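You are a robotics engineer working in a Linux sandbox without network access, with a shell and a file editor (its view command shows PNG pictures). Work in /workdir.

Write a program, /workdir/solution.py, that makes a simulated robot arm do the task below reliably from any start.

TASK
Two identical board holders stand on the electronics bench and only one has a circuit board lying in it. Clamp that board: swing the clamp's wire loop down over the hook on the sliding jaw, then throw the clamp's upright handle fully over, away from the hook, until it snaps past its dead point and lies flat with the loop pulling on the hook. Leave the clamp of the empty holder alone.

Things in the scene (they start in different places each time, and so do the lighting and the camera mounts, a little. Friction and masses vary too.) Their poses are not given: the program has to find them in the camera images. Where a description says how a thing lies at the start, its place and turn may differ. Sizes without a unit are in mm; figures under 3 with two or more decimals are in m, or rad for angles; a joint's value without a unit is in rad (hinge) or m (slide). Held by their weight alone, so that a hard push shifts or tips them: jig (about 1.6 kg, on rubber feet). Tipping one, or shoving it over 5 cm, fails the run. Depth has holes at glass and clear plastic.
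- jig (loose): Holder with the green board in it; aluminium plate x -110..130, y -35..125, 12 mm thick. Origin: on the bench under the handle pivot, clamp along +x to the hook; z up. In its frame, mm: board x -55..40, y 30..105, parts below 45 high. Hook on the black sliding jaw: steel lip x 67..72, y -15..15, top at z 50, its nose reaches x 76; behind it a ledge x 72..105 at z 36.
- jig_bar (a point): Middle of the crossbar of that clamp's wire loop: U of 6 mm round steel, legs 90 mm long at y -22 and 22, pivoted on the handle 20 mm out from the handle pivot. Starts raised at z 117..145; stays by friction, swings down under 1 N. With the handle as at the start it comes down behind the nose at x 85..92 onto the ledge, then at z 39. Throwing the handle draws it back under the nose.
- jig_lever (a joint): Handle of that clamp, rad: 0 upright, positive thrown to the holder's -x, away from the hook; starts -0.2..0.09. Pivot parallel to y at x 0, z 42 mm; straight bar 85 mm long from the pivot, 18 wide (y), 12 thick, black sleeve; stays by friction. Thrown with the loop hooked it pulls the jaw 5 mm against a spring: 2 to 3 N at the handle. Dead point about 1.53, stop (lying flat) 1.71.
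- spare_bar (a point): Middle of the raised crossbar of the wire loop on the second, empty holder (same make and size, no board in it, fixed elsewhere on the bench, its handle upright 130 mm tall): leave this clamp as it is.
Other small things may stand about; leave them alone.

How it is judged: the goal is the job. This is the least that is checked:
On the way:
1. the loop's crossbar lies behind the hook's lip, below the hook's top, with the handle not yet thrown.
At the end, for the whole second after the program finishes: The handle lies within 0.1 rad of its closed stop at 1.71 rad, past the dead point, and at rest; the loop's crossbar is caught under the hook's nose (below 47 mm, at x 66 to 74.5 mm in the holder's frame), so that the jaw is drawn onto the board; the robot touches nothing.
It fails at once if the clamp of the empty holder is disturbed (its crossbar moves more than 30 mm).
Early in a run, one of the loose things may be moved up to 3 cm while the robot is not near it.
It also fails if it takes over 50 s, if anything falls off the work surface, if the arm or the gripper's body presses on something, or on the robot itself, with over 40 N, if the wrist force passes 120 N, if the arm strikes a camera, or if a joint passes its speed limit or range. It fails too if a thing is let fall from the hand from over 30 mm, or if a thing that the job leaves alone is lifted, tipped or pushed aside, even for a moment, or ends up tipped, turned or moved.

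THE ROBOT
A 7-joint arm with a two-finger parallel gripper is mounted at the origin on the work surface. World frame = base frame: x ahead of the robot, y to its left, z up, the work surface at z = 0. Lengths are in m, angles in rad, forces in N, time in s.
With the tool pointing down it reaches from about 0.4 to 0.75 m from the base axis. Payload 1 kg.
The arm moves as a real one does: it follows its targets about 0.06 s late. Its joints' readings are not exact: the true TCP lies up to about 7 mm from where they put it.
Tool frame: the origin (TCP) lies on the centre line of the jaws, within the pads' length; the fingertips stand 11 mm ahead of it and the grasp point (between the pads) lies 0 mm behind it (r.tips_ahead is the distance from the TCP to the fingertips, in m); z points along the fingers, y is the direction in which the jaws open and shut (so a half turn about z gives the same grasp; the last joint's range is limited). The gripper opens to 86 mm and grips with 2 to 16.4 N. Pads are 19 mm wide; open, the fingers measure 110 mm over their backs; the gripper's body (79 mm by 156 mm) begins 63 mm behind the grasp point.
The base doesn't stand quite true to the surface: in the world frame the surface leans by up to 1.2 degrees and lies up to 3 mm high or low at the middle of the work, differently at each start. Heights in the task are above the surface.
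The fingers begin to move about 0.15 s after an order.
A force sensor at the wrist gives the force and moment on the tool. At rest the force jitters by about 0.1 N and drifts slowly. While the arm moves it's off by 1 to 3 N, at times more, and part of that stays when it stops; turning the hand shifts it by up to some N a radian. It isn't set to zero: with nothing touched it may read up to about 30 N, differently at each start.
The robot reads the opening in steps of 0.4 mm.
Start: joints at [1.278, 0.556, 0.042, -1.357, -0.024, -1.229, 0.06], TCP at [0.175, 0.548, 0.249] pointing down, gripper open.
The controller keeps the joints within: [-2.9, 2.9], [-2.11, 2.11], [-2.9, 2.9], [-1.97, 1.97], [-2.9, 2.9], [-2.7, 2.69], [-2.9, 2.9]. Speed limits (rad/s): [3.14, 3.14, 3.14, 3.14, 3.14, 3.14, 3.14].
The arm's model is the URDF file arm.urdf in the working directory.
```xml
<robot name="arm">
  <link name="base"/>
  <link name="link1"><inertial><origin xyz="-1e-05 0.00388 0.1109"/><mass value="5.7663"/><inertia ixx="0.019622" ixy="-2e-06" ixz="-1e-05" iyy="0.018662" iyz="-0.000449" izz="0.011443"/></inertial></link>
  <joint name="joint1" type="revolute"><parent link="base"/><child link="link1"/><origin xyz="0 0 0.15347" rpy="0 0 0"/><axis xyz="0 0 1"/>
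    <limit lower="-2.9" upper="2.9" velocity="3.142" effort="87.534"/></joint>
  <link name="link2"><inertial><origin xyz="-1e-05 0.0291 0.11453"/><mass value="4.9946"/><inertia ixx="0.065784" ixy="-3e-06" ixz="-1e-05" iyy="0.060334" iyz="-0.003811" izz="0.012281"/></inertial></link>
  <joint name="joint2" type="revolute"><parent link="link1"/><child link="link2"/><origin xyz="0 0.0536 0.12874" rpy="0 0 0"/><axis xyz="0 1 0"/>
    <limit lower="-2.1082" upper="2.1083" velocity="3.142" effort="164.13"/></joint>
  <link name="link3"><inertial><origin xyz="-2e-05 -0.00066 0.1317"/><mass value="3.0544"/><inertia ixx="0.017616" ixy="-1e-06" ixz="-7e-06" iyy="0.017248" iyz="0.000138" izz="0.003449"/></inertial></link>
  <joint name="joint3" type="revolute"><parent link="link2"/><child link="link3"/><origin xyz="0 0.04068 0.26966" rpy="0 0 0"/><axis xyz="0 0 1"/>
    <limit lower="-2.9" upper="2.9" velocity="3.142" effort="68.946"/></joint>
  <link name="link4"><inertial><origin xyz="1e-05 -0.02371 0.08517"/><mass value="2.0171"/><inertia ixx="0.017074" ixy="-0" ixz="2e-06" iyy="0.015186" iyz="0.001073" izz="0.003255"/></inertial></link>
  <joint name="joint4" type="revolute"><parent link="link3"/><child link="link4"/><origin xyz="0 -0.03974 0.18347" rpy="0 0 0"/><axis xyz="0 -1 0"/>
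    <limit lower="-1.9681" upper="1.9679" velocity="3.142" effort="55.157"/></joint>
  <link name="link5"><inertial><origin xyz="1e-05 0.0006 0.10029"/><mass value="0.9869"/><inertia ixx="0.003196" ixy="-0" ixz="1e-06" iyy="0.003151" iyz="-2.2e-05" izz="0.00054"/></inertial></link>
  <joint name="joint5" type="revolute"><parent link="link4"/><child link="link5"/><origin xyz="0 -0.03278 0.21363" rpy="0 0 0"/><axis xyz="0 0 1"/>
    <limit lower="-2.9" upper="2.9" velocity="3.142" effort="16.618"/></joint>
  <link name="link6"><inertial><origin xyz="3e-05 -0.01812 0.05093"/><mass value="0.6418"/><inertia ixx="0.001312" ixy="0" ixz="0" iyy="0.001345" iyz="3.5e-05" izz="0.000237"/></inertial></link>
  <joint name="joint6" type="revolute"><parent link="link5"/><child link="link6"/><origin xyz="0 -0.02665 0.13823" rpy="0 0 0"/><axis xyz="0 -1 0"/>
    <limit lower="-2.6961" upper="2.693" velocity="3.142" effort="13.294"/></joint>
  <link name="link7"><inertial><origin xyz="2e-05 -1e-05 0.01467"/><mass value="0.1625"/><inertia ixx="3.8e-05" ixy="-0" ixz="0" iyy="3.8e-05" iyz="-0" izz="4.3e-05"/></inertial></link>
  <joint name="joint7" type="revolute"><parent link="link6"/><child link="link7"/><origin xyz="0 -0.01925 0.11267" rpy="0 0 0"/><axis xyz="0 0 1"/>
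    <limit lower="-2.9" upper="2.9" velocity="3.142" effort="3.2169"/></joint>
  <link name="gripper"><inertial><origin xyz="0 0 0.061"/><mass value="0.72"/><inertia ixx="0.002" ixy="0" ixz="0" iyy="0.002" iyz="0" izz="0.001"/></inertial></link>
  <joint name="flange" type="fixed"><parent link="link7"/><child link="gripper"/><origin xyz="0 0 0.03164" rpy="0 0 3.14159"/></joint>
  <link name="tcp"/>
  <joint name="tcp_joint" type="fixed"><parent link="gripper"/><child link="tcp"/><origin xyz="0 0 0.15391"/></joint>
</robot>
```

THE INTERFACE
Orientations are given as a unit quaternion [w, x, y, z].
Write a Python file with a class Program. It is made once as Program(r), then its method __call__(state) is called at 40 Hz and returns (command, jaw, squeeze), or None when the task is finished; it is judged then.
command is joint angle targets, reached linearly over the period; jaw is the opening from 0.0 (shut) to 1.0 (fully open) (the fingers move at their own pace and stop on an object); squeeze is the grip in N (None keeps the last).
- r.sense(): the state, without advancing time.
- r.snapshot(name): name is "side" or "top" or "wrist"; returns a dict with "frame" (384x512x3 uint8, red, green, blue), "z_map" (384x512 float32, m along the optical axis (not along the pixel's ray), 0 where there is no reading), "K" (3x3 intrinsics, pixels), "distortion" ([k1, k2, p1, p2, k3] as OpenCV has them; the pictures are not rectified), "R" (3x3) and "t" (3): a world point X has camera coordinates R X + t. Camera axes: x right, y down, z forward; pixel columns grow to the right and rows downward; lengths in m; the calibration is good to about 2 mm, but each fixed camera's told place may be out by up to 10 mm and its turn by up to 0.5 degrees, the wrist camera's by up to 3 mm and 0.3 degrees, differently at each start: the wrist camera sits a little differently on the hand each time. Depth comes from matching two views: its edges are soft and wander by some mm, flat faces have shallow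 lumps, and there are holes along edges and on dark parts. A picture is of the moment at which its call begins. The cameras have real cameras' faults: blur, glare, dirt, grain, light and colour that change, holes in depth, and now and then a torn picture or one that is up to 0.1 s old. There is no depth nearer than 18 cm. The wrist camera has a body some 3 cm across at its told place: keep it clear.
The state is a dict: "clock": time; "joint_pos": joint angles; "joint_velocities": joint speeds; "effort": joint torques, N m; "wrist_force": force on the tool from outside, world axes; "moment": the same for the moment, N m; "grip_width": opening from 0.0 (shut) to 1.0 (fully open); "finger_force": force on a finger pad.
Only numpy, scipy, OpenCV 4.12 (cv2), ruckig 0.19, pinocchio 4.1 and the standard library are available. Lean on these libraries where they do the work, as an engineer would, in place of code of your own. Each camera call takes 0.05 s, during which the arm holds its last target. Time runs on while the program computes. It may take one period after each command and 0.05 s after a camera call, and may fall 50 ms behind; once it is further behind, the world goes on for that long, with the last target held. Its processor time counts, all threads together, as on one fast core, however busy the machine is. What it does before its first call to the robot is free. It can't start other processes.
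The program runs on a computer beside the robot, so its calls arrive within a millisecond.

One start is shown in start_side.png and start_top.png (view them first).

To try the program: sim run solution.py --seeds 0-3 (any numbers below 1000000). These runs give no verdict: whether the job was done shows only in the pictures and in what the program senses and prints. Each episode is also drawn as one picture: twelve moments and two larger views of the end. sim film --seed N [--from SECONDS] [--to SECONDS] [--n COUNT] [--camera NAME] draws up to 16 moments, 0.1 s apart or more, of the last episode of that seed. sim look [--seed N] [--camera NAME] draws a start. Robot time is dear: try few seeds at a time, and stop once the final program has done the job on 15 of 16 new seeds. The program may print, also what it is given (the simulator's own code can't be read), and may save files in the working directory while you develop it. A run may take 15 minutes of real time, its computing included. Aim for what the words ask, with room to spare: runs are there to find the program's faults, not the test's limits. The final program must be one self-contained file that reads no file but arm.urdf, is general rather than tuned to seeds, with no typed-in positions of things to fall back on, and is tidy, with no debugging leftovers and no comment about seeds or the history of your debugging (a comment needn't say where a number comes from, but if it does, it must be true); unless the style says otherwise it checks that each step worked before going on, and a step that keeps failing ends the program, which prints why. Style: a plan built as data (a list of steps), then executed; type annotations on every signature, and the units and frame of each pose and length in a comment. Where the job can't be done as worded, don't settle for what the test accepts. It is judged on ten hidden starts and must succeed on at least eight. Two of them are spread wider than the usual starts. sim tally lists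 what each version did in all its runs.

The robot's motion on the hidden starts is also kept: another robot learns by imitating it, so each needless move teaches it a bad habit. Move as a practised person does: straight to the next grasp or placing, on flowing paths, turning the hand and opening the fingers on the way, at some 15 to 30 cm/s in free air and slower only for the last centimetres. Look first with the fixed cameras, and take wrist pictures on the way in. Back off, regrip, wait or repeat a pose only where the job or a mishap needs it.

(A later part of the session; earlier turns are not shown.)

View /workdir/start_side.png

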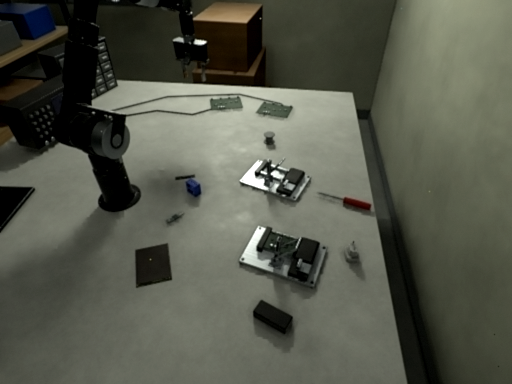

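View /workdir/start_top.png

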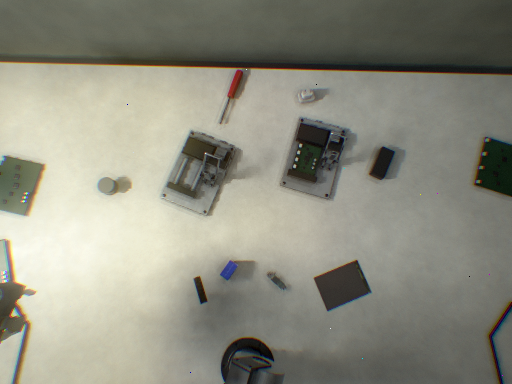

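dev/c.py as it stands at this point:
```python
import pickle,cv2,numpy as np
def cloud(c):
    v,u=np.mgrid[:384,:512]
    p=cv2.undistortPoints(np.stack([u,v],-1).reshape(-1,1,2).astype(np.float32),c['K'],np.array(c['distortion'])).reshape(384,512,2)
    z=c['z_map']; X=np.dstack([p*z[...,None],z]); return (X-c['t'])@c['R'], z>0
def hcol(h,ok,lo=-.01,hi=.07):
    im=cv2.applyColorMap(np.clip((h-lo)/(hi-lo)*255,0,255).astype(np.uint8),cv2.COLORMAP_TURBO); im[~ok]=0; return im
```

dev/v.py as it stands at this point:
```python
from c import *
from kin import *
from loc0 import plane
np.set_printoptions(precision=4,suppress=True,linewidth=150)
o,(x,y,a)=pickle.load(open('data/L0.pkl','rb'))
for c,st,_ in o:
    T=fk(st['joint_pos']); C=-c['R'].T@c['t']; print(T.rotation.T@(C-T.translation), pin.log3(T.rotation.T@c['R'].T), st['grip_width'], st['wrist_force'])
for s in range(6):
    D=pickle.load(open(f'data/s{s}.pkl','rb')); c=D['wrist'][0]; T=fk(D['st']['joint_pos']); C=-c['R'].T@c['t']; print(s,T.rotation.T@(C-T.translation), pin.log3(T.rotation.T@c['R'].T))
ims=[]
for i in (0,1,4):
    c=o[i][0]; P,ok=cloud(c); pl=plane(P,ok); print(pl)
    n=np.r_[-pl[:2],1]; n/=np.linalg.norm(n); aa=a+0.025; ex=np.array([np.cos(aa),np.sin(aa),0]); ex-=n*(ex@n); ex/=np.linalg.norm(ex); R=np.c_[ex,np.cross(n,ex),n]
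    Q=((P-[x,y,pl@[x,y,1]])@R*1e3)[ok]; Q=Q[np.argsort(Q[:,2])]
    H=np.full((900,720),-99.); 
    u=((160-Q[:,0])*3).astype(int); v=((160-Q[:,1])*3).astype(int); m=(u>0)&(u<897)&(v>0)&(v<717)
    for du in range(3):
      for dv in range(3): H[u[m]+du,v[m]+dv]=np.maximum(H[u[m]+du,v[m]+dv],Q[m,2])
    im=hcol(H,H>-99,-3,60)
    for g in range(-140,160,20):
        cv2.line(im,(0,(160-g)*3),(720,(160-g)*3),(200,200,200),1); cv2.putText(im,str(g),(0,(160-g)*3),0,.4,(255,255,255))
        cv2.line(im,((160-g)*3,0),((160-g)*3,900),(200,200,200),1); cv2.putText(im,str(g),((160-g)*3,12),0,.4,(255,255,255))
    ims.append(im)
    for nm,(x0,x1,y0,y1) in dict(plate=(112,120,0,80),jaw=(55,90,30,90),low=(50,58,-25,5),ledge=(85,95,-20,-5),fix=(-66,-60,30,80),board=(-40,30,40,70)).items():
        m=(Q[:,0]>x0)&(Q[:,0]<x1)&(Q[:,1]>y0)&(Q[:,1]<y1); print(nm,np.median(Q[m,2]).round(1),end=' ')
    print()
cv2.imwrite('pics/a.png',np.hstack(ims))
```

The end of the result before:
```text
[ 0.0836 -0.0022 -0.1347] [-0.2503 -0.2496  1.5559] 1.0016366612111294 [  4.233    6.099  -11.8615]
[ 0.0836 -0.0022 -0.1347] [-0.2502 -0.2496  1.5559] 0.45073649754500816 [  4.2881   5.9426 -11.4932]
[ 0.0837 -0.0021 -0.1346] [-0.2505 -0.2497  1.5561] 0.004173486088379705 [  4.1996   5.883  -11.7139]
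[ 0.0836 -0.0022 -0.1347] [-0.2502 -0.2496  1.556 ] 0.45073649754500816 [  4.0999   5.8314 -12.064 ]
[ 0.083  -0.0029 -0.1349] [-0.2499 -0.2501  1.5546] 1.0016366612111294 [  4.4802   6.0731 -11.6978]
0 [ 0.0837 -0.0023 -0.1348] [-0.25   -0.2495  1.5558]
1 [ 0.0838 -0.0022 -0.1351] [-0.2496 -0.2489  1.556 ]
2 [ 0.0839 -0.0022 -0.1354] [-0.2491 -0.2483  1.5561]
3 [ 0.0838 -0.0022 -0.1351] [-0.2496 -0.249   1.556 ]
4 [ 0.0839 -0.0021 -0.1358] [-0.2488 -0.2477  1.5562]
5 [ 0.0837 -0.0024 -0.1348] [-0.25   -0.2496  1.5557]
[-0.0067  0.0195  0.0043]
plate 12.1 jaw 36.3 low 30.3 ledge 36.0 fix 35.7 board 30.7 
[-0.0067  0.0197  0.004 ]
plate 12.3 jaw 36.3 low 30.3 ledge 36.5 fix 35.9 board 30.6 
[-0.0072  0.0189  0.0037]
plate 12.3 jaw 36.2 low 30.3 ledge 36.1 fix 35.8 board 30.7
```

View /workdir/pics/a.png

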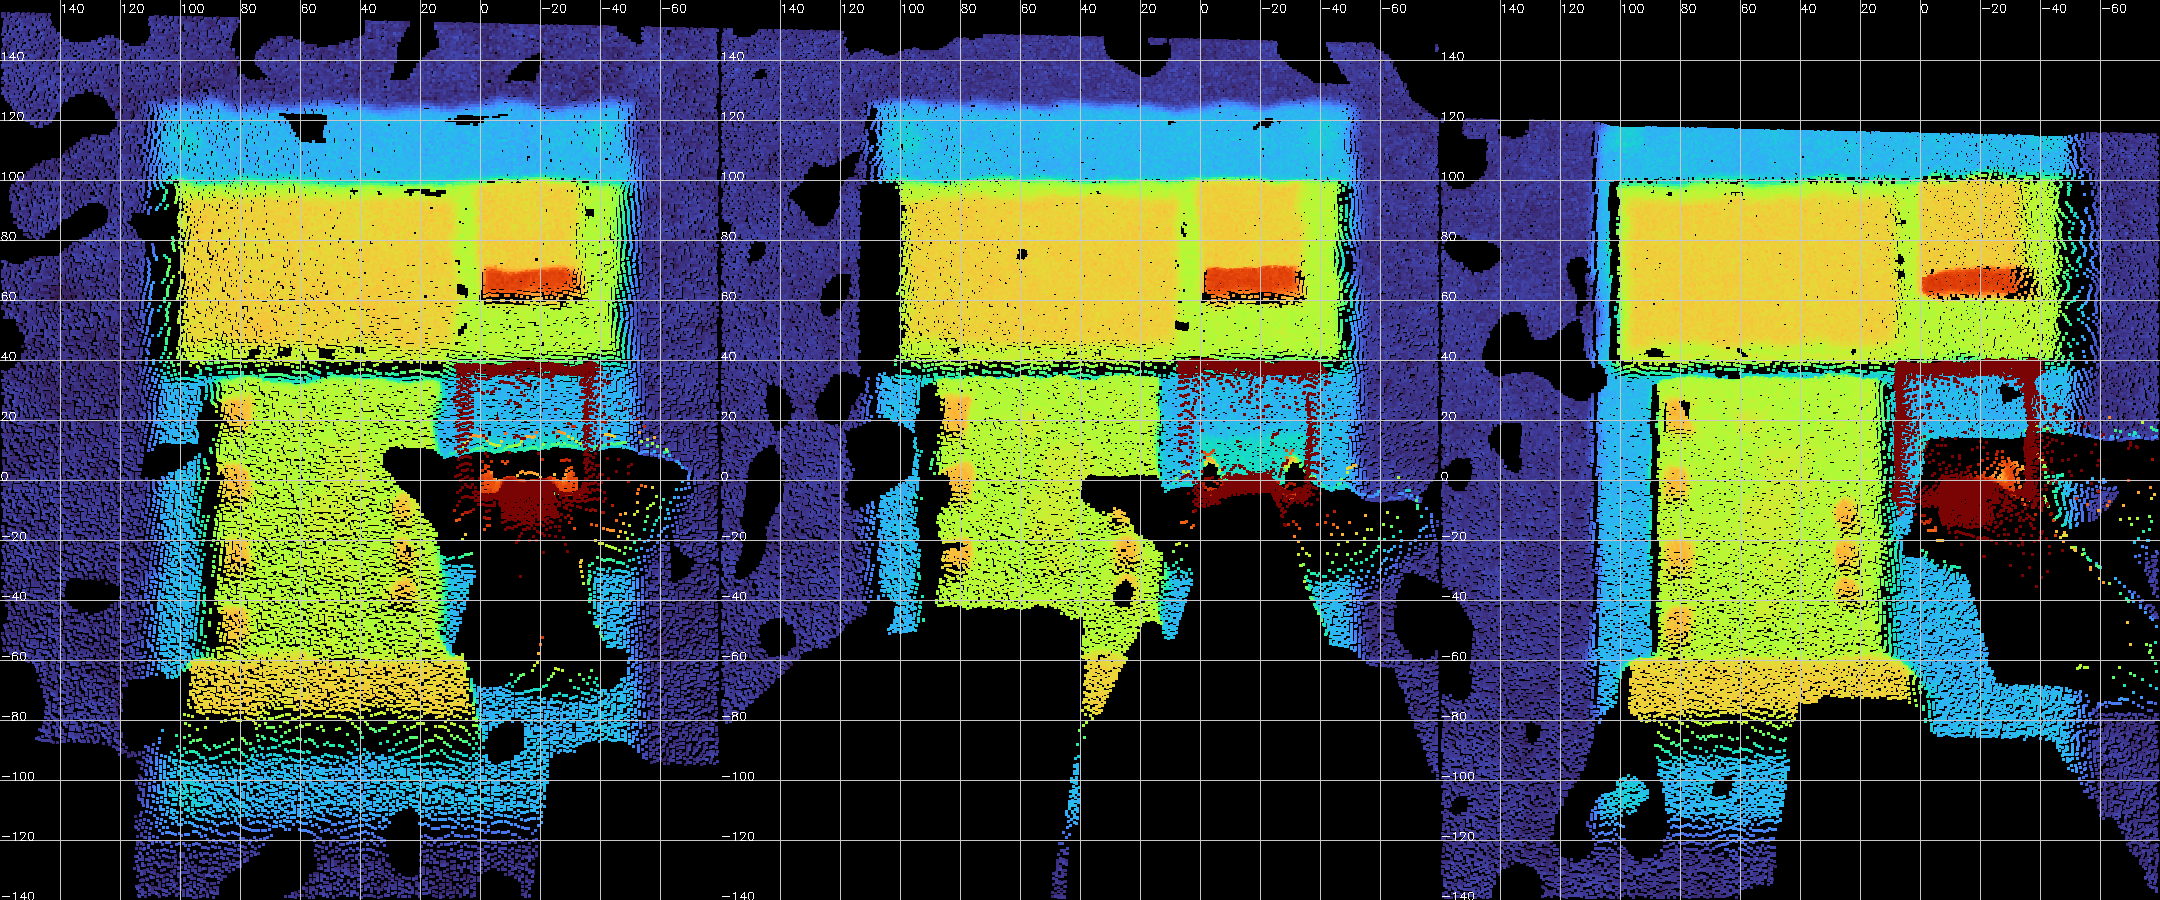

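```bash
cd /workdir; cat > dev/v.py <<'E'
from c import *
ims=[]
for s in range(12):
    c=pickle.load(open(f'data/s{s}.pkl','rb'))['wrist'][0]; f=c['frame']
    hsv=cv2.cvtColor(cv2.GaussianBlur(f,(3,3),0),cv2.COLOR_RGB2HSV)
    m=(hsv[...,0]>5)&(hsv[...,0]<28)&(hsv[...,1]>100)&(hsv[...,2]>30)
    o=[]
    for a,b in ((100,190),(330,420)):
        v,u=np.nonzero(m[220:345,a:b]); o.append((np.percentile(u+a,[2,50,98]).round().tolist(),np.percentile(v+220,[1,99]).round().tolist(),len(u)) if len(u) else None)
    print(s,o)
    im=f[215:345,95:425,::-1].copy(); ims.append(cv2.resize(im,None,fx=2,fy=2))
cv2.imwrite('pics/a.png',np.vstack([np.hstack(ims[i:i+3]) for i in range(0,12,3)]))
E
python dev/v.py
```

View /workdir/pics/a.png

```text
0 [([127.0, 139.0, 153.0], [245.0, 319.0], 1248), ([363.0, 378.0, 393.0], [245.0, 318.0], 1639)]
1 [([124.0, 136.0, 151.0], [241.0, 316.0], 1259), ([361.0, 375.0, 389.0], [241.0, 315.0], 1518)]
2 [([125.0, 138.0, 148.0], [245.0, 310.0], 778), ([360.0, 367.0, 376.0], [242.0, 267.0], 82)]
3 [([126.0, 140.0, 153.0], [237.0, 309.0], 1447), ([359.0, 374.0, 390.0], [237.0, 308.0], 1590)]
4 [([127.0, 140.0, 153.0], [245.0, 318.0], 1441), ([364.0, 380.0, 392.0], [245.0, 319.0], 1186)]
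5 [([132.0, 145.0, 155.0], [233.0, 305.0], 960), ([365.0, 377.0, 388.0], [233.0, 267.0], 257)]
6 [([124.0, 136.0, 149.0], [243.0, 308.0], 358), ([364.0, 378.0, 393.0], [245.0, 317.0], 1579)]
7 [([123.0, 132.0, 145.0], [242.0, 314.0], 457), ([363.0, 378.0, 385.0], [242.0, 315.0], 597)]
8 [([119.0, 134.0, 149.0], [242.0, 316.0], 1251), ([360.0, 373.0, 380.0], [242.0, 317.0], 74)]
9 [([129.0, 142.0, 154.0], [241.0, 314.0], 1412), ([367.0, 384.0, 396.0], [240.0, 314.0], 769)]
10 [([128.0, 142.0, 155.0], [245.0, 317.0], 1440), ([365.0, 381.0, 393.0], [245.0, 318.0], 780)]
11 [([120.0, 134.0, 148.0], [243.0, 316.0], 1517), ([355.0, 369.0, 385.0], [243.0, 315.0], 1617)]
```

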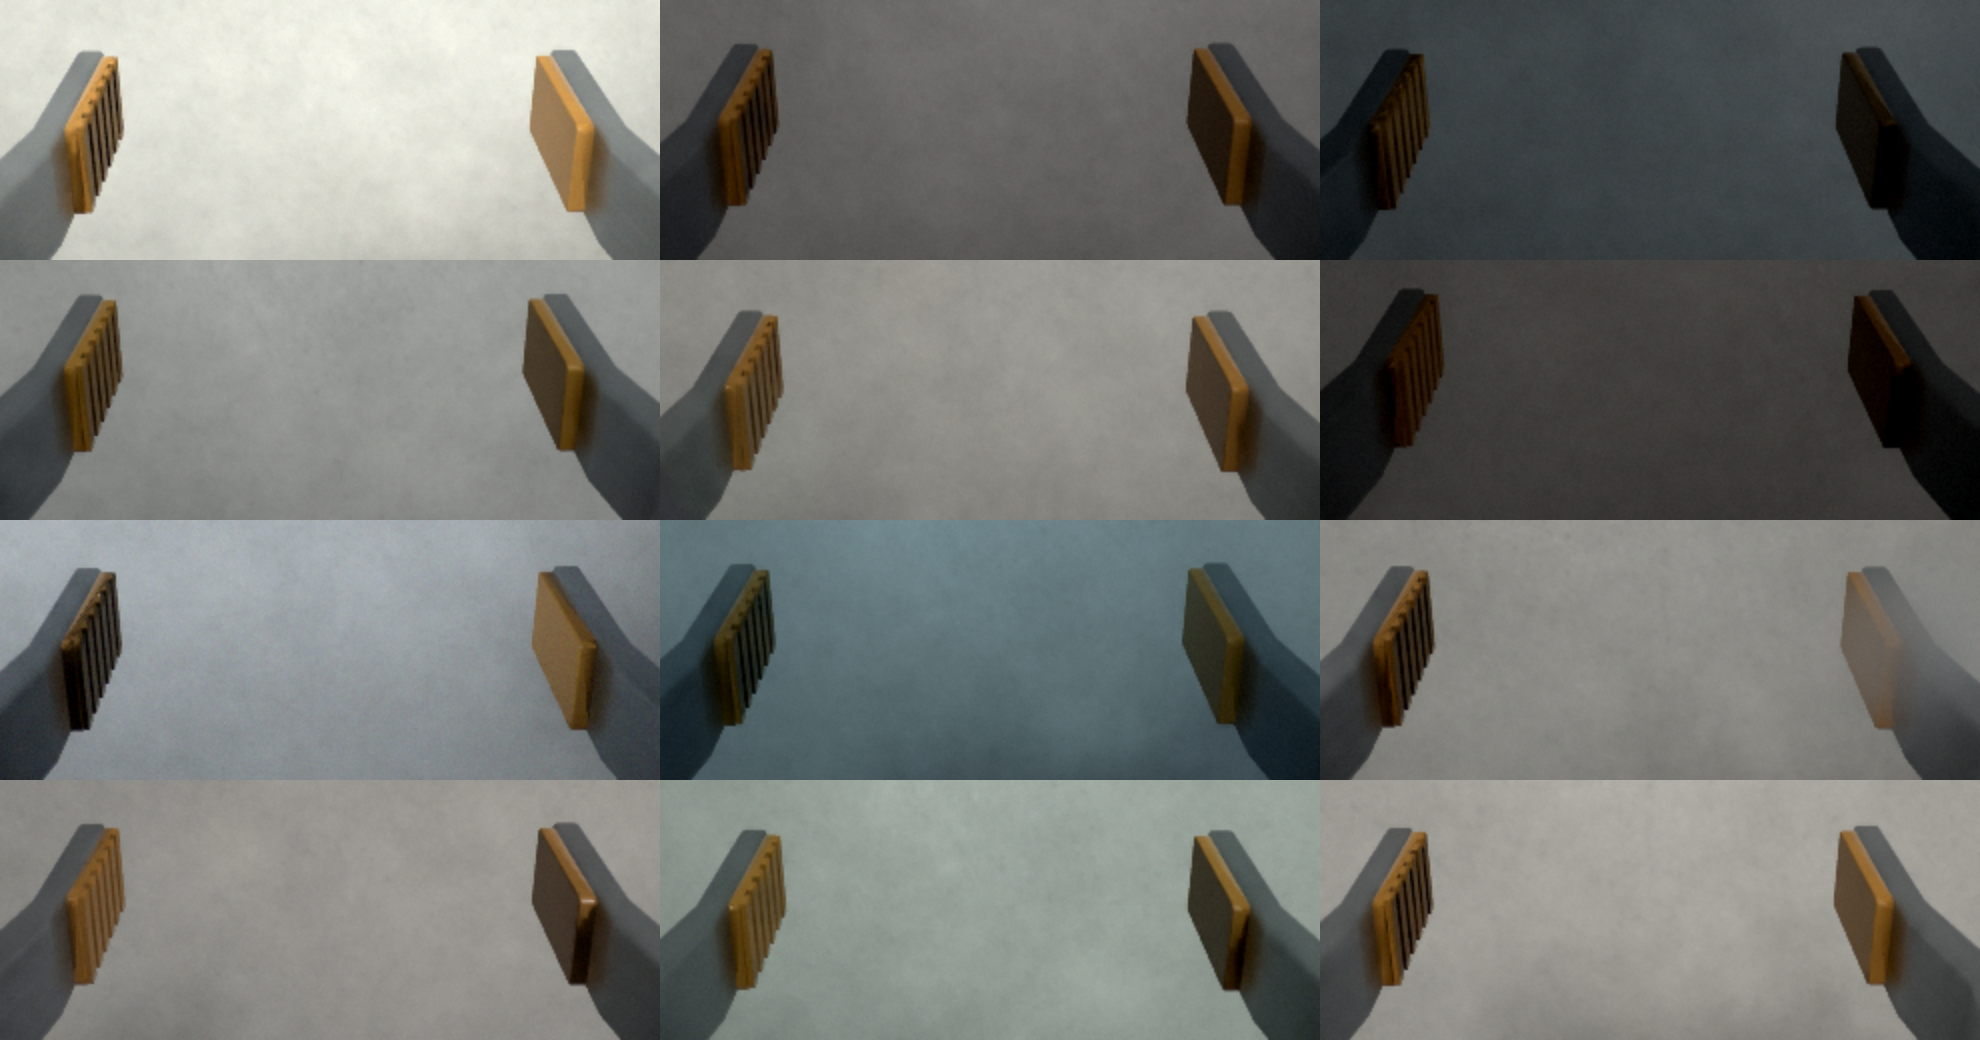

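```bash
cd /workdir; cat > solution.py <<'E'
"""Clamp the circuit board in its holder.

The half-open fingertips sweep the wire loop down by its two legs, one on each side of the hook.
They shut on the way back and push the handle over along its arc. Both strokes end by touch, and
the wrist camera confirms the state of the clamp before the next stroke begins.

Units are m, rad, s and N. "World" is the robot's base frame. "Holder" has its origin on the bench
under the handle pivot, x toward the hook and z up. "Tip" is the point midway between the ends of
the fingers. Angles in the clamp's plane (holder x-z) are elevations, measured from +x toward +z,
except the handle's own angle, which is 0 upright and positive away from the hook.
"""
from __future__ import annotations

from collections.abc import Callable, Generator
from dataclasses import dataclass
from typing import Any

import cv2
import numpy as np
import pinocchio as pin
import ruckig
from scipy import fft, interpolate, ndimage

Array = np.ndarray
Command = tuple[Array, float, float]  # joint targets (rad), jaw (0..1), squeeze (N)
Motion = Generator[Command, None, str | None]  # yields commands; returns a fault, or None

# The holder: lengths in m, holder frame.
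BLOCKS = (  # x from, x to, y from, y to, top; a later block covers an earlier one
    (-0.110, 0.130, -0.035, 0.125, 0.012),  # plate
    (-0.073, -0.055, 0.020, 0.115, 0.036),  # fixed jaw
    (-0.055, 0.040, 0.030, 0.105, 0.031),  # board
    (0.045, 0.105, -0.030, 0.116, 0.030),  # sliding jaw
    (0.050, 0.100, 0.025, 0.115, 0.036),  # its cap
    (0.072, 0.105, -0.016, 0.016, 0.036),  # ledge
    (0.067, 0.076, -0.015, 0.015, 0.050),  # hook
)
BAY = (-0.045, 0.030, 0.040, 0.095)  # x and y range of the middle of the board
BAY_FILLED = 0.023  # the bay's surface lies higher than this only with a board in it
HANDLE_PIVOT = np.array([0.0, 0.0, 0.042])
HANDLE_HALF = 0.006  # half its thickness
HANDLE_STOP = 1.71  # rad
CRANK = 0.020  # from the handle's pivot to the loop's
LOOP_LENGTH = 0.090
LEG_Y = 0.022
WIRE_RADIUS = 0.003
BAR_SEATED = 0.039  # height of the crossbar on the ledge
BAR_HOOKED = 0.045  # a crossbar lower than this passes under the nose
NOSE_X = 0.076

# The strokes: lengths in m, holder frame.
GATE = np.array([0.005, 0.0, 0.190])  # tip, clear above the raised loop
PARK = np.array([-0.010, 0.0, 0.180])  # tip, with handle and hook both in the wrist camera's view
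SWING_RADIUS = 0.078  # tip about the loop's pivot
THROW_RADIUS = 0.070  # tip about the handle's pivot
LEAD = 0.010  # gap between finger and part where the tip joins an arc
CREEP = 0.008  # the slow, touch-guarded part of a stroke reaches this far either side of its stop
UP = np.array([0.0, 0.0, 1.0])
GATE_HEADING = np.array([0.35, 0.0, -0.94])

# The robot.
PERIOD = 0.025  # s
TIP_HALF = 0.0095  # m, half a finger's width, along tool x
JAW_ON_LEGS = 0.041 / 0.086  # opening that puts one fingertip on each leg of the loop
SQUEEZE = 12.0  # N
SHOULDER = np.array([0.0, 0.0, 0.282])  # m, world
WRIST_TO_TIP = 0.309  # m
FOLDED = 0.50  # m, least shoulder-to-wrist distance: keeps the elbow off its limit
JOINT_SPEED = 2.0  # rad/s
JOINT_MARGIN = 0.02  # rad
ACCELERATION = 0.7  # m/s^2
JERK = 8.0  # m/s^3
TOUCH = 4.0  # N, rise in upward force that ends a guarded move
CRASH = 25.0  # N, change in force that ends any move
TRIES = 3


# ---------------------------------------------------------------- the clamp's geometry

def radial(elevation: float | Array) -> Array:
    """Unit vector(s) in the clamp's plane, holder frame."""
    return np.stack([np.cos(elevation), np.zeros_like(elevation), np.sin(elevation)], axis=-1)


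def loop_pivot(handle: float) -> Array:
    """Where the loop is hinged (m, holder frame) at a handle angle."""
    return HANDLE_PIVOT + CRANK * radial(np.pi / 2 + handle)


def within(points: Array, box: tuple[float, ...]) -> Array:
    """Which points lie over the rectangle (x from, x to, y from, y to), in their own frame."""
    x, y = points[..., 0], points[..., 1]
    return (x > box[0]) & (x < box[1]) & (y > box[2]) & (y < box[3])


def holder_heights(points: Array) -> Array:
    """Height (m) of the holder's fixed parts under points given in the holder frame."""
    heights = np.zeros(points.shape[:-1])
    for block in BLOCKS:
        heights[within(points, block)] = block[4]
    return heights


# ---------------------------------------------------------------- vision

@dataclass(frozen=True)
class Sighting:
    """What one picture shows of a holder."""
    pose: pin.SE3  # holder frame in the world, m
    loaded: bool  # a board lies in it
    handle: float | None  # handle angle, rad; None if not seen
    loop: float | None  # elevation of the loop, rad; None if not seen

    @property
    def bar(self) -> Array:
        """Middle of the crossbar, m, holder frame."""
        return loop_pivot(self.handle) + LOOP_LENGTH * radial(self.loop)


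def densest(angles: Array) -> float | None:
    """The angle (rad) that most samples agree on, or None if too few do."""
    angles = np.sort(angles)
    ends = np.searchsorted(angles, angles + 0.06)
    counts = ends - np.arange(len(angles))
    if counts.max(initial=0) < 15:
        return None
    first = counts.argmax()
    return float(np.median(angles[first:ends[first]]))


def handle_angle(points: Array) -> float | None:
    """Handle angle from depth points (m, holder frame) on the face that looks toward the hook."""
    x, y, z = (points - HANDLE_PIVOT).T
    radius = np.hypot(x, z)
    on = (abs(y) < 0.007) & (radius > 0.035) & (radius < 0.080)
    angles = np.arctan2(-x[on], z[on]) + np.arcsin(HANDLE_HALF / radius[on])
    return densest(angles[(angles > -0.5) & (angles < HANDLE_STOP + 0.15)])


def loop_angle(points: Array, handle: float) -> float | None:
    """Elevation of the loop from depth points (m, holder frame) on its legs and crossbar."""
    hook = within(points, (0.055, 0.082, -0.019, 0.019)) & (points[:, 2] < 0.054)
    x, y, z = (points[~hook & (points[:, 2] > BAR_SEATED)] - loop_pivot(handle)).T
    radius = np.hypot(x, z)
    legs = (abs(abs(y) - LEG_Y) < WIRE_RADIUS) & (radius > 0.035) & (radius < LOOP_LENGTH)
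    bar = (abs(y) < LEG_Y) & (abs(radius - LOOP_LENGTH) < 0.006)
    on = (legs | bar) & (x > 0)
    return densest(np.arctan2(z[on], x[on]) - 0.7 * WIRE_RADIUS / radius[on])


def bench_frame(points: Array) -> pin.SE3:
    """A frame lying in the bench's surface near the world's origin, from world points (m)."""
    low = points[abs(points[:, 2]) < 0.05][::7]
    design = np.c_[low[:, :2], np.ones(len(low))]
    plane = np.array([0.0, 0.0, np.percentile(low[:, 2], 30)])
    for band in (0.015, 0.008, 0.005, 0.004, 0.004):
        near = abs(low[:, 2] - design @ plane) < band
        plane = np.linalg.lstsq(design[near], low[near, 2], rcond=None)[0]
    return pin.SE3(pin.rpy.rpyToMatrix(plane[1], -plane[0], 0.0), plane[2] * UP)


def to_frame(frame: pin.SE3, points: Array) -> Array:
    """Express points (m) in a frame whose pose is given in the points' own frame."""
    return (points - frame.translation) @ frame.rotation


class Vision:
    """Finds holders by matching their height map to the depth pictures."""

    CELL = 0.008  # m, search grid on the bench
    SHAPE = (128, 160)
    CORNER = np.array([0.05, -0.64])  # m, world x and y of the first cell
    YAWS = np.radians(np.arange(-180, 180, 6))
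    OUTLINE = (-0.125, 0.145, -0.050, 0.140)  # m, holder frame: the plate and a rim of bench
    CLAMP = (-0.095, 0.040, -0.028, 0.028)  # m, holder frame: where the moving parts may be
    CEILING = 0.040  # m, the search counts anything higher as this high
    UNSEEN = 0.010  # m, height error charged for a cell without depth
    MISMATCH = 0.0105  # m, largest rms height error of a holder in a fixed camera's picture
    FINE = 0.001  # m, grid of the height map for the fine fit
    FINE_HALF = 0.160  # m, its half width

    def __init__(self, robot: Any) -> None:
        self.robot = robot
        self.rays: dict[str, Array] = {}
        offsets = np.stack(np.meshgrid(*(fft.fftfreq(n, 1 / n) * self.CELL for n in self.SHAPE),
                                       indexing="ij"), axis=-1)
        kernels = []
        for yaw in self.YAWS:
            cells = offsets @ pin.rpy.rpyToMatrix(0.0, 0.0, yaw)[:2, :2]
            heights = np.minimum(holder_heights(cells), self.CEILING)
            heights[within(cells, (-0.010, 0.045, -0.025, 0.025))] = self.CEILING
            mask = within(cells, self.OUTLINE) & ~within(cells, BLOCKS[2])
            mask = mask / mask.sum()
            kernels.append([mask * (heights ** 2 - self.UNSEEN ** 2), -2 * mask * heights, mask])
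        self.kernels = fft.rfft2(np.array(kernels, np.float32)).conj()

        axis = np.arange(-self.FINE_HALF, self.FINE_HALF, self.FINE)
        heights = holder_heights(np.stack(np.meshgrid(axis, axis, indexing="ij"), axis=-1))
        self.maps = []  # height (m) and its slopes along x and y, from blurred to sharp
        for blur in (0.005, 0.002):
            smooth = ndimage.gaussian_filter(heights, blur / self.FINE)
            self.maps.append(np.dstack([smooth, *np.gradient(smooth, self.FINE)]).astype(np.float32))

    def cloud(self, camera: str) -> Array:
        """Take a picture; return its depth points near the bench (m, world)."""
        shot = self.robot.snapshot(camera)
        depth = shot["z_map"][::2, ::2]
        if camera not in self.rays:
            rows, columns = np.indices(depth.shape) * 2.0
            pixels = np.stack([columns, rows], axis=-1).reshape(-1, 1, 2)
            flat = cv2.undistortPoints(pixels, shot["K"], np.asarray(shot["distortion"], float))
            self.rays[camera] = np.c_[flat[:, 0], np.ones(len(flat))]
        depth = depth.ravel()
        points = (self.rays[camera] * depth[:, None] - shot["t"]) @ shot["R"]
        (x0, y0), (x1, y1) = self.CORNER, self.CORNER + self.CELL * np.array(self.SHAPE)
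        return points[(depth > 0) & within(points, (x0, x1, y0, y1)) & (abs(points[:, 2] - 0.07) < 0.12)]

    def search(self, points: Array) -> Array:
        """Mean squared height error (m^2) of a holder at each yaw and cell; points in the bench frame."""
        cells = ((points[:, :2] - self.CORNER) / self.CELL).astype(int)
        index = np.ravel_multi_index(cells.T, self.SHAPE, mode="clip")
        count = np.bincount(index, minlength=np.prod(self.SHAPE))
        height = np.bincount(index, points[:, 2].clip(0, self.CEILING), len(count)) / count.clip(1)
        layers = np.array([count > 0, height, height ** 2], np.float32).reshape(3, *self.SHAPE)
        return fft.irfft2((self.kernels * fft.rfft2(layers)).sum(axis=1), self.SHAPE) + self.UNSEEN ** 2

    def refine(self, points: Array, pose: pin.SE3) -> pin.SE3:
        """Robust Gauss-Newton fit of the holder's pose (world) to depth points (m, world)."""
        local = to_frame(pose, points)
        points = points[within(local, self.OUTLINE) & ~within(local, self.CLAMP) & (local[:, 2] < 0.06)]
        points = points[::len(points) // 5000 + 1]
        for heights, scale in zip(self.maps, (0.006, 0.003)):
            for _ in range(6):
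                local = to_frame(pose, points)
                at = ((local[None, :, 1::-1] + self.FINE_HALF) / self.FINE).astype(np.float32)
                height, slope_x, slope_y = cv2.remap(heights, at, None, cv2.INTER_LINEAR)[0].T
                normal = np.c_[-slope_x, -slope_y, np.ones(len(local))]
                length = np.linalg.norm(normal, axis=1)
                error = (local[:, 2] - height) / length
                jacobian = np.c_[normal, np.cross(local, normal)] / length[:, None]
                weighted = jacobian.T / (1 + (error / scale) ** 2)
                pose = pose * pin.exp6(np.linalg.solve(weighted @ jacobian + 1e-3 * np.eye(6), weighted @ error))
        return pose

    def sighting(self, points: Array, bench: pin.SE3, cost: Array) -> Sighting:
        """Fit and read the holder at the lowest cost of a search; points in m, world."""
        turn, *cell = np.unravel_index(cost.argmin(), cost.shape)
        place = np.r_[self.CORNER + (np.array(cell) + 0.5) * self.CELL, 0.0]
        pose = self.refine(points, bench * pin.SE3(pin.rpy.rpyToMatrix(0.0, 0.0, self.YAWS[turn]), place))
        local = to_frame(pose, points)
        bay = local[within(local, BAY), 2]
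        handle = handle_angle(local)
        return Sighting(pose, len(bay) > 20 and np.median(bay) > BAY_FILLED, handle,
                        None if handle is None else loop_angle(local, handle))

    def cells_near(self, place: Array, radius: float) -> Array:
        """Mask of the search cells within a radius (m) of a place (m, world)."""
        centres = self.CORNER + (np.moveaxis(np.indices(self.SHAPE), 0, -1) + 0.5) * self.CELL
        return np.linalg.norm(centres - place[:2], axis=-1) < radius

    def survey(self, camera: str) -> Sighting | None:
        """The holder with the board in it, from a fixed camera."""
        points = self.cloud(camera)
        if len(points) < 2000:
            return None
        bench = bench_frame(points)
        cost = self.search(to_frame(bench, points))
        for _ in range(2):
            if cost.min() > self.MISMATCH ** 2:
                break
            holder = self.sighting(points, bench, cost)
            if holder.loaded:
                return holder
            cost[:, self.cells_near(holder.pose.translation, 0.13)] = np.inf
        return None

    def inspect(self, expected: pin.SE3) -> Sighting | None:
        """The loaded holder, within a few cm of its expected pose (world), from the wrist camera."""
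        points = self.cloud("wrist")
        if within(to_frame(expected, points), self.OUTLINE).sum() < 1000:
            return None
        bench = bench_frame(points)
        cost = self.search(to_frame(bench, points))
        cost[:, ~self.cells_near(expected.translation, 0.065)] = np.inf
        cost[np.cos(self.YAWS - pin.rpy.matrixToRpy(expected.rotation)[2]) < np.cos(0.5)] = np.inf
        holder = self.sighting(points, bench, cost)
        return holder if holder.loaded else None


# ---------------------------------------------------------------- the arm

def hand_tilt(tip: Array, yaw: float) -> float:
    """Lean of the hand (rad, toward its own +x) that keeps a tip (m, world) near the base in reach."""
    reach = tip + WRIST_TO_TIP * UP - SHOULDER
    distance = np.linalg.norm(reach)
    shortfall = 0.015 * np.logaddexp(0.0, (FOLDED - distance) / 0.015)
    outward = reach @ [np.cos(yaw), np.sin(yaw), 0.0] / distance
    return float(np.clip(shortfall * outward / (WRIST_TO_TIP * max(outward ** 2, 0.3)), -0.7, 0.7))


class Arm:
    """Turns tip poses into joint targets."""

    def __init__(self, tips_ahead: float) -> None:
        self.model = pin.buildModelFromUrdf("arm.urdf")
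        self.data = self.model.createData()
        self.tcp = self.model.getFrameId("tcp")
        self.tip = pin.SE3(np.eye(3), tips_ahead * UP)  # m, tool frame
        self.q = np.zeros(7)  # rad, the last target

    def tip_pose(self, q: Array) -> pin.SE3:
        """Pose of the tip (m, world) at the joint angles q."""
        pin.framesForwardKinematics(self.model, self.data, q)
        return self.data.oMf[self.tcp] * self.tip

    def follow(self, tip: Array, yaw: float) -> Array:
        """Next joint target toward a tip position (m, world), the hand pointing down at a yaw."""
        goal = pin.SE3(pin.rpy.rpyToMatrix(np.pi, hand_tilt(tip, yaw), yaw), tip)
        q = self.q.copy()
        q[2] *= 0.98  # draws the elbow back into the arm's plane
        for _ in range(3):
            error = pin.log6(self.tip.act(self.tip_pose(q).actInv(goal)) * self.tip.inverse()).vector
            jacobian = pin.computeFrameJacobian(self.model, self.data, q, self.tcp, pin.LOCAL)
            q += jacobian.T @ np.linalg.solve(jacobian @ jacobian.T + 1e-4 * np.eye(6), error)
        change = q - self.q
        change /= max(1.0, abs(change).max() / (JOINT_SPEED * PERIOD))
        self.q = np.clip(self.q + change, self.model.lowerPositionLimit + JOINT_MARGIN,
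                         self.model.upperPositionLimit - JOINT_MARGIN)
        return self.q


class Glide:
    """Jerk-limited motion of a few coordinates toward a target that may change on the way."""

    def __init__(self, start: Array, speed: Array, acceleration: Array, jerk: Array) -> None:
        self.generator = ruckig.Ruckig(len(start), PERIOD)
        self.input = ruckig.InputParameter(len(start))
        self.output = ruckig.OutputParameter(len(start))
        self.input.current_position = self.input.target_position = list(start)
        self.input.max_velocity = list(speed)
        self.input.max_acceleration = list(acceleration)
        self.input.max_jerk = list(jerk)
        self.arrived = False

    def advance(self) -> Array:
        """The coordinates one period later."""
        self.arrived = self.generator.update(self.input, self.output) == ruckig.Result.Finished
        self.output.pass_to_input(self.input)
        return np.array(self.output.new_position)


def bezier(*controls: Array) -> Array:
    """Points along the Bezier curve with these control points (m, their frame)."""
    return interpolate.BPoly(np.array(controls)[:, None], [0.0, 1.0])(np.linspace(0.0, 1.0, 200))


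def arc(centre: Array, radius: float, start: float, end: float) -> Array:
    """Points (m, holder frame) along an arc in the clamp's plane, between two elevations."""
    return centre + radius * radial(np.linspace(start, end, 100))


def pose_vector(pose: pin.SE3, yaw_near: float) -> Array:
    """x, y, z (m), roll, pitch, yaw (rad) of a pose, the yaw within half a turn of yaw_near."""
    roll, pitch, yaw = pin.rpy.matrixToRpy(pose.rotation)
    return np.r_[pose.translation, roll, pitch, np.unwrap([yaw_near, yaw])[1]]


# ---------------------------------------------------------------- the job

@dataclass(frozen=True)
class Step:
    """One stretch of the tip's path."""
    name: str
    path: Callable[[], Array]  # points in m, holder frame; worked out when the step begins
    speed: float  # m/s
    exit_speed: float  # m/s, carried into the next step
    jaw: float  # opening, 0..1
    redo: str  # the step to go back to if this one fails
    touch: bool = False  # must end by meeting something
    looks: tuple[float, ...] = ()  # wrist pictures, at these distances (m) before the path's end
    check: Callable[[], str | None] = lambda: None  # says what is wrong, if anything


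class Program:
    def __init__(self, r: Any) -> None:
        self.vision = Vision(r)
        self.arm = Arm(r.tips_ahead)
        self.plan = [
            Step("reach over the clamp", self.path_to_gate, 0.28, 0.10, JAW_ON_LEGS, "reach over the clamp",
                 looks=(0.11, 0.02), check=self.check_located),
            Step("swing the loop down", self.path_swing, 0.15, 0.025, JAW_ON_LEGS, "reach over the clamp"),
            Step("seat the loop", self.path_seat, 0.025, 0.0, JAW_ON_LEGS, "reach over the clamp", touch=True),
            Step("reach for the handle", self.path_to_handle, 0.16, 0.08, 0.0, "reach over the clamp",
                 looks=(0.015,), check=self.check_hooked),
            Step("throw the handle", self.path_throw, 0.15, 0.025, 0.0, "reach for the handle"),
            Step("press the handle home", self.path_press, 0.025, 0.0, 0.0, "reach for the handle", touch=True),
            Step("withdraw", self.path_to_park, 0.22, 0.0, 0.0, "reach for the handle",
                 looks=(0.0,), check=self.check_clamped),
        ]
        self.state: dict[str, Any] = {}
        self.holder = pin.SE3.Identity()  # best estimate of the holder frame in the world, m
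        self.sightings: list[Sighting | None] = []  # wrist pictures of the present step
        self.handle = 0.0  # rad, as last seen
        self.loop = 0.0  # rad, elevation as last seen
        self.tip = np.zeros(3)  # m, holder frame, as commanded
        self.turn = 0.0  # rad, commanded yaw of the hand from the holder's
        self.speed = 0.0  # m/s, along the path
        self.jaw = JAW_ON_LEGS
        self.free_force = np.zeros(3)  # N, world: the sensor's reading with nothing touched
        self.frame: Glide | None = None  # the holder pose that commands use; it glides to the estimate
        self.commands = self.run()

    def __call__(self, state: dict[str, Any]) -> Command | None:
        self.state = state
        return next(self.commands, None)

    # Paths: tip positions in m, holder frame.

    def path_to_gate(self) -> Array:
        """Around the robot's base to above the loop; from among the clamp's parts, upward first."""
        if self.tip[2] < GATE[2] + 0.01:
            return bezier(self.tip, np.r_[self.tip[:2], GATE[2] + 0.03], GATE - 0.04 * GATE_HEADING, GATE)
        ends = np.array([self.holder.act(self.tip), self.holder.act(GATE)])
        middle = ends.mean(axis=0)
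        middle[:2] *= 1.1 * np.linalg.norm(ends[:, :2], axis=1).mean() / np.linalg.norm(middle[:2])
        middle[2] = ends[0, 2]
        return bezier(self.tip, self.holder.actInv(middle), GATE - 0.07 * GATE_HEADING, GATE)

    def loop_contact(self, loop: float) -> float:
        """The tip's elevation about the loop's pivot as it touches the legs at their elevation."""
        return loop + (WIRE_RADIUS + TIP_HALF * abs(np.sin(loop))) / SWING_RADIUS

    def seat_elevation(self) -> float:
        """The tip's elevation about the loop's pivot with the crossbar down on the ledge."""
        return self.loop_contact(np.arcsin((BAR_SEATED - loop_pivot(self.handle)[2]) / LOOP_LENGTH))

    def path_swing(self) -> Array:
        """Down behind the crossbar, then around the loop's pivot to just short of the ledge."""
        end = self.seat_elevation() + CREEP / SWING_RADIUS
        start = max(self.loop_contact(self.loop) + LEAD / SWING_RADIUS, 0.8)
        sweep = arc(loop_pivot(self.handle), SWING_RADIUS, start, end)
        lead_in = bezier(self.tip, self.tip + 0.02 * GATE_HEADING,
                         sweep[0] - 0.015 * radial(start - np.pi / 2), sweep[0])
        return np.r_[lead_in, sweep[1:]]

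    def path_seat(self) -> Array:
        seat, creep = self.seat_elevation(), CREEP / SWING_RADIUS
        return arc(loop_pivot(self.handle), SWING_RADIUS, seat + creep, seat - creep)

    def handle_contact(self, handle: float) -> float:
        """The tip's elevation about the handle's pivot as it touches the handle at its angle."""
        tip = self.holder.act(HANDLE_PIVOT + THROW_RADIUS * radial(np.pi / 2 + handle))
        tilt = hand_tilt(tip, pin.rpy.matrixToRpy(self.holder.rotation)[2])
        return np.pi / 2 + handle - (HANDLE_HALF + TIP_HALF * abs(np.cos(handle + tilt))) / THROW_RADIUS

    def path_to_handle(self) -> Array:
        """Up off the loop and onto the handle's arc, just short of the handle."""
        start = self.handle_contact(min(self.handle, 1.2)) - LEAD / THROW_RADIUS
        entry = HANDLE_PIVOT + THROW_RADIUS * radial(start)
        return bezier(self.tip, self.tip + 0.03 * UP, entry - 0.025 * radial(start + np.pi / 2), entry)

    def path_throw(self) -> Array:
        x, _, z = self.tip - HANDLE_PIVOT
        end = self.handle_contact(HANDLE_STOP) - CREEP / THROW_RADIUS
        return arc(HANDLE_PIVOT, THROW_RADIUS, np.arctan2(z, x), end)

    def path_press(self) -> Array:
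        stop, creep = self.handle_contact(HANDLE_STOP), CREEP / THROW_RADIUS
        return arc(HANDLE_PIVOT, THROW_RADIUS, stop - creep, stop + creep)

    def path_to_park(self) -> Array:
        return bezier(self.tip, self.tip + 0.05 * UP, PARK)

    # Checks: each returns what is wrong, or None.

    def check_seen(self) -> str | None:
        last = self.sightings[-1]
        return "the wrist camera cannot make out the clamp" if last is None or last.loop is None else None

    def check_located(self) -> str | None:
        """Two pictures must agree: either may be stale or torn, or the holder may have been moved."""
        if fault := self.check_seen():
            return fault
        before, last = self.sightings[-2:]
        if before is None or np.linalg.norm(before.pose.translation - last.pose.translation) > 0.004:
            return "the wrist pictures disagree on where the holder is"
        if last.handle > 0.4:
            return "the handle is thrown too far for the loop to reach over the hook"
        return None

    def check_hooked(self) -> str | None:
        if fault := self.check_seen():
            return fault
        if self.sightings[-1].bar[2] > BAR_HOOKED:
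            return "the loop is not down behind the hook"
        if self.state["grip_width"] > 0.2:
            return "the fingers have not shut"
        return None

    def check_clamped(self) -> str | None:
        if fault := self.check_seen():
            return fault
        last = self.sightings[-1]
        if last.handle < HANDLE_STOP - 0.07:
            return "the handle is not lying flat"
        if last.bar[2] > BAR_HOOKED or last.bar[0] > NOSE_X:
            return "the loop is not caught under the hook"
        return None

    # Execution.

    def look(self) -> None:
        """Take a wrist picture and adopt what it shows."""
        seen = self.vision.inspect(self.holder)
        self.sightings.append(seen)
        if seen is not None and seen.loop is not None:
            self.holder, self.handle, self.loop = seen.pose, seen.handle, seen.loop
            self.frame.input.target_position = list(pose_vector(seen.pose, self.frame.input.target_position[5]))

    def command(self) -> Command:
        """The command that takes the tip to self.tip."""
        frame = self.frame.advance()
        tip = frame[:3] + pin.rpy.rpyToMatrix(frame[3:]) @ self.tip
        return self.arm.follow(tip, frame[5] + self.turn), self.jaw, SQUEEZE

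    def travel(self, step: Step) -> Motion:
        """Follow the step's path, taking its pictures on the way and feeling for contact."""
        points = step.path()
        along = np.r_[0.0, np.linalg.norm(np.diff(points, axis=0), axis=1).cumsum()]
        path, length = interpolate.make_interp_spline(along, points, k=1), along[-1]
        progress = Glide([0.0], [step.speed], [ACCELERATION], [JERK])
        progress.input.current_velocity = [self.speed]
        progress.input.target_position, progress.input.target_velocity = [length], [step.exit_speed]
        looks, turn, first_force = list(step.looks), self.turn, self.state["wrist_force"]
        while not progress.arrived:
            done = progress.advance()[0]
            self.tip, self.speed = path(done), progress.output.new_velocity[0]
            self.turn = turn * (1 + np.cos(np.pi * min(done / (0.9 * length), 1.0))) / 2
            if done > 0.003:
                self.jaw = step.jaw
            yield self.command()
            force = self.state["wrist_force"]
            if step.touch and force[2] - first_force[2] > TOUCH:
                self.speed = 0.0
                return None
            if done > 0.01 and np.linalg.norm(force - self.free_force) > CRASH:
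                self.speed = 0.0
                return "the hand ran into something"
            if looks and (progress.arrived or length - done < looks[0]):
                looks.pop(0)
                self.look()
                if not looks and step.check():
                    progress.input.target_velocity = [0.0]
        return "the fingers met nothing" if step.touch else None

    def perform(self, step: Step) -> Motion:
        """Carry out a step; if its check fails, look again at rest before believing it."""
        self.sightings = [None]
        if fault := (yield from self.travel(step)):
            return fault
        for _ in range(TRIES):
            if step.check() is None:
                return None
            self.speed = 0.0
            yield self.command()
            while not self.frame.arrived:
                yield self.command()
            self.look()
        return step.check()

    def run(self) -> Generator[Command, None, None]:
        """Find the holder with the fixed cameras, then work through the plan."""
        found = next(filter(None, map(self.vision.survey, ("top", "side") * TRIES)), None)
        if found is None:
            print("Stopped: the fixed cameras show no holder with a board in it.")
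            return
        self.holder, self.free_force = found.pose, self.state["wrist_force"]
        self.arm.q = np.array(self.state["joint_pos"])
        hand = self.arm.tip_pose(self.arm.q)
        frame = pose_vector(self.holder, 0.0)
        self.frame = Glide(frame, *(np.repeat(limit, 3) for limit in ((0.1, 0.5), (0.5, 3.0), (6.0, 30.0))))
        self.tip = self.holder.actInv(hand.translation)
        self.turn = pose_vector(hand, frame[5])[5] - frame[5]

        names = [step.name for step in self.plan]
        index = failures = 0
        while index < len(self.plan):
            step = self.plan[index]
            fault = yield from self.perform(step)
            if fault is None:
                index += 1
                continue
            failures += 1
            print(f"Step '{step.name}' failed: {fault}.")
            if failures == TRIES:
                print("Stopped: the job keeps failing.")
                return
            index = names.index(step.redo)
        print(f"Clamped: handle at {self.handle:.2f} rad, loop under the hook.")
E
cat > dev/off.py <<'E'
import sys; sys.path.insert(0,'/workdir')
import pickle,time,numpy as np,pinocchio as pin, solution as S
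np.set_printoptions(precision=4,suppress=True,linewidth=160)
class R:
    def snapshot(s,n): return s.shot
r=R()
def show(h): return None if h is None else (S.pose_vector(h.pose,0).round(4).tolist(),h.loaded,h.handle and round(h.handle,3),h.loop and round(h.loop,3))
if __name__=='__main__':
  v=S.Vision(r); os=v.sighting
  def sg(p,b,c): print('   cost %.1f'%(np.sqrt(c.min())*1e3),end=''); return os(p,b,c)
  v.sighting=sg
  for s in range(12):
    D=pickle.load(open(f'data/s{s}.pkl','rb'))
    for n in ('top','side'):
        r.shot=D[n][0]; t=time.process_time(); h=v.survey(n); print(' ',s,n,show(h),round(time.process_time()-t,3))
        if s==0 and n=='top': h0=h
  for c,_,_ in pickle.load(open('data/L0.pkl','rb'))[0]:
    r.shot=c; t=time.process_time(); h=v.inspect(h0.pose); print(show(h),round(time.process_time()-t,3))
E
OMP_NUM_THREADS=1 python dev/off.py
```

```text
   cost 6.4   cost 7.0  0 top ([0.6025, 0.1843, 0.0174, 0.0169, -0.0012, -0.3116], np.True_, None, None) 0.039
   cost 8.3   cost 9.4  0 side None 0.031
   cost 6.7   cost 6.8  1 top ([0.4117, -0.1664, 0.0049, -0.0039, -0.0209, 0.0348], np.True_, None, None) 0.031
   cost 8.5  1 side ([0.4155, -0.154, -0.0156, 0.0062, -0.0187, 0.0309], np.True_, None, None) 0.022
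   cost 7.0   cost 7.1  2 top ([0.4458, -0.0837, 0.0006, 0.01, 0.0086, 0.2424], np.True_, None, None) 0.033
   cost 8.5  2 side ([0.4581, -0.0993, -0.0003, 0.0111, 0.0164, 0.269], np.True_, None, None) 0.022
   cost 7.0  3 top ([0.5358, 0.0969, -0.0079, -0.0135, 0.009, -0.258], np.True_, None, None) 0.023
   cost 8.3   cost 9.1  3 side None 0.025
   cost 7.3   cost 7.9  4 top ([0.4504, 0.0467, 0.0065, -0.0021, -0.0082, -0.2384], np.True_, None, None) 0.029
   cost 7.9   cost 9.2  4 side ([0.451, 0.0555, -0.0008, 0.0355, -0.0068, -0.2704], np.True_, None, None) 0.026
   cost 6.6   cost 7.5  5 top ([0.5688, -0.3331, -0.0065, -0.0034, -0.0021, -0.1468], np.True_, None, None) 0.029
   cost 7.8  5 side ([0.5706, -0.3322, -0.0001, 0.0253, -0.0028, -0.1343], np.True_, None, None) 0.021
   cost 7.0  6 top ([0.536, 0.1633, 0.0046, -0.0129, 0.0108, -0.0616], np.True_, None, None) 0.024
   cost 8.5  6 side ([0.6104, -0.1968, 0.0051, 0.0059, 0.0109, -0.2136], np.True_, None, None) 0.021
   cost 6.3   cost 6.8  7 top ([0.5716, -0.1772, -0.0006, 0.0062, -0.01, -0.1523], np.True_, None, None) 0.029
   cost 8.5  7 side ([0.565, -0.1736, 0.0042, 0.0326, -0.0056, -0.1563], np.True_, None, None) 0.021
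   cost 7.0   cost 7.3  8 top ([0.5658, 0.1703, 0.008, -0.009, -0.0006, 0.1536], np.True_, None, None) 0.031
   cost 7.5   cost 9.1  8 side ([0.565, 0.169, 0.0005, -0.0006, 0.0108, 0.1513], np.True_, None, None) 0.026
   cost 6.9   cost 7.6  9 top ([0.5975, -0.1782, 0.0004, -0.0134, 0.0147, 0.1769], np.True_, None, None) 0.03
   cost 8.1  9 side ([0.5812, -0.1741, -0.0047, 0.0131, 0.0153, 0.1771], np.True_, None, None) 0.021
   cost 7.1   cost 7.3  10 top ([0.6043, 0.0684, 0.0009, -0.0108, -0.0111, -0.2839], np.True_, None, None) 0.029
   cost 8.0   cost 8.7  10 side None 0.026
   cost 7.3  11 top ([0.5388, 0.1832, -0.0013, 0.009, 0.0163, -0.2276], np.True_, None, None) 0.024
   cost 7.8   cost 9.4  11 side None 0.025
   cost 7.9([0.5932, 0.174, 0.004, 0.0167, 0.0125, -0.2848], np.True_, 0.056, 1.052) 0.129
   cost 8.7([0.5935, 0.1734, 0.0035, 0.0169, 0.0104, -0.2883], np.True_, 0.057, 1.046) 0.034
   cost 8.8([0.5932, 0.173, 0.0036, 0.0173, 0.012, -0.2877], np.True_, 0.045, 1.038) 0.036
   cost 9.4([0.593, 0.1737, 0.0039, 0.0168, 0.0136, -0.2887], np.True_, 0.047, 1.059) 0.035
   cost 8.3([0.5933, 0.1733, 0.003, 0.0149, 0.0118, -0.2832], np.True_, 0.062, 1.048) 0.036
```

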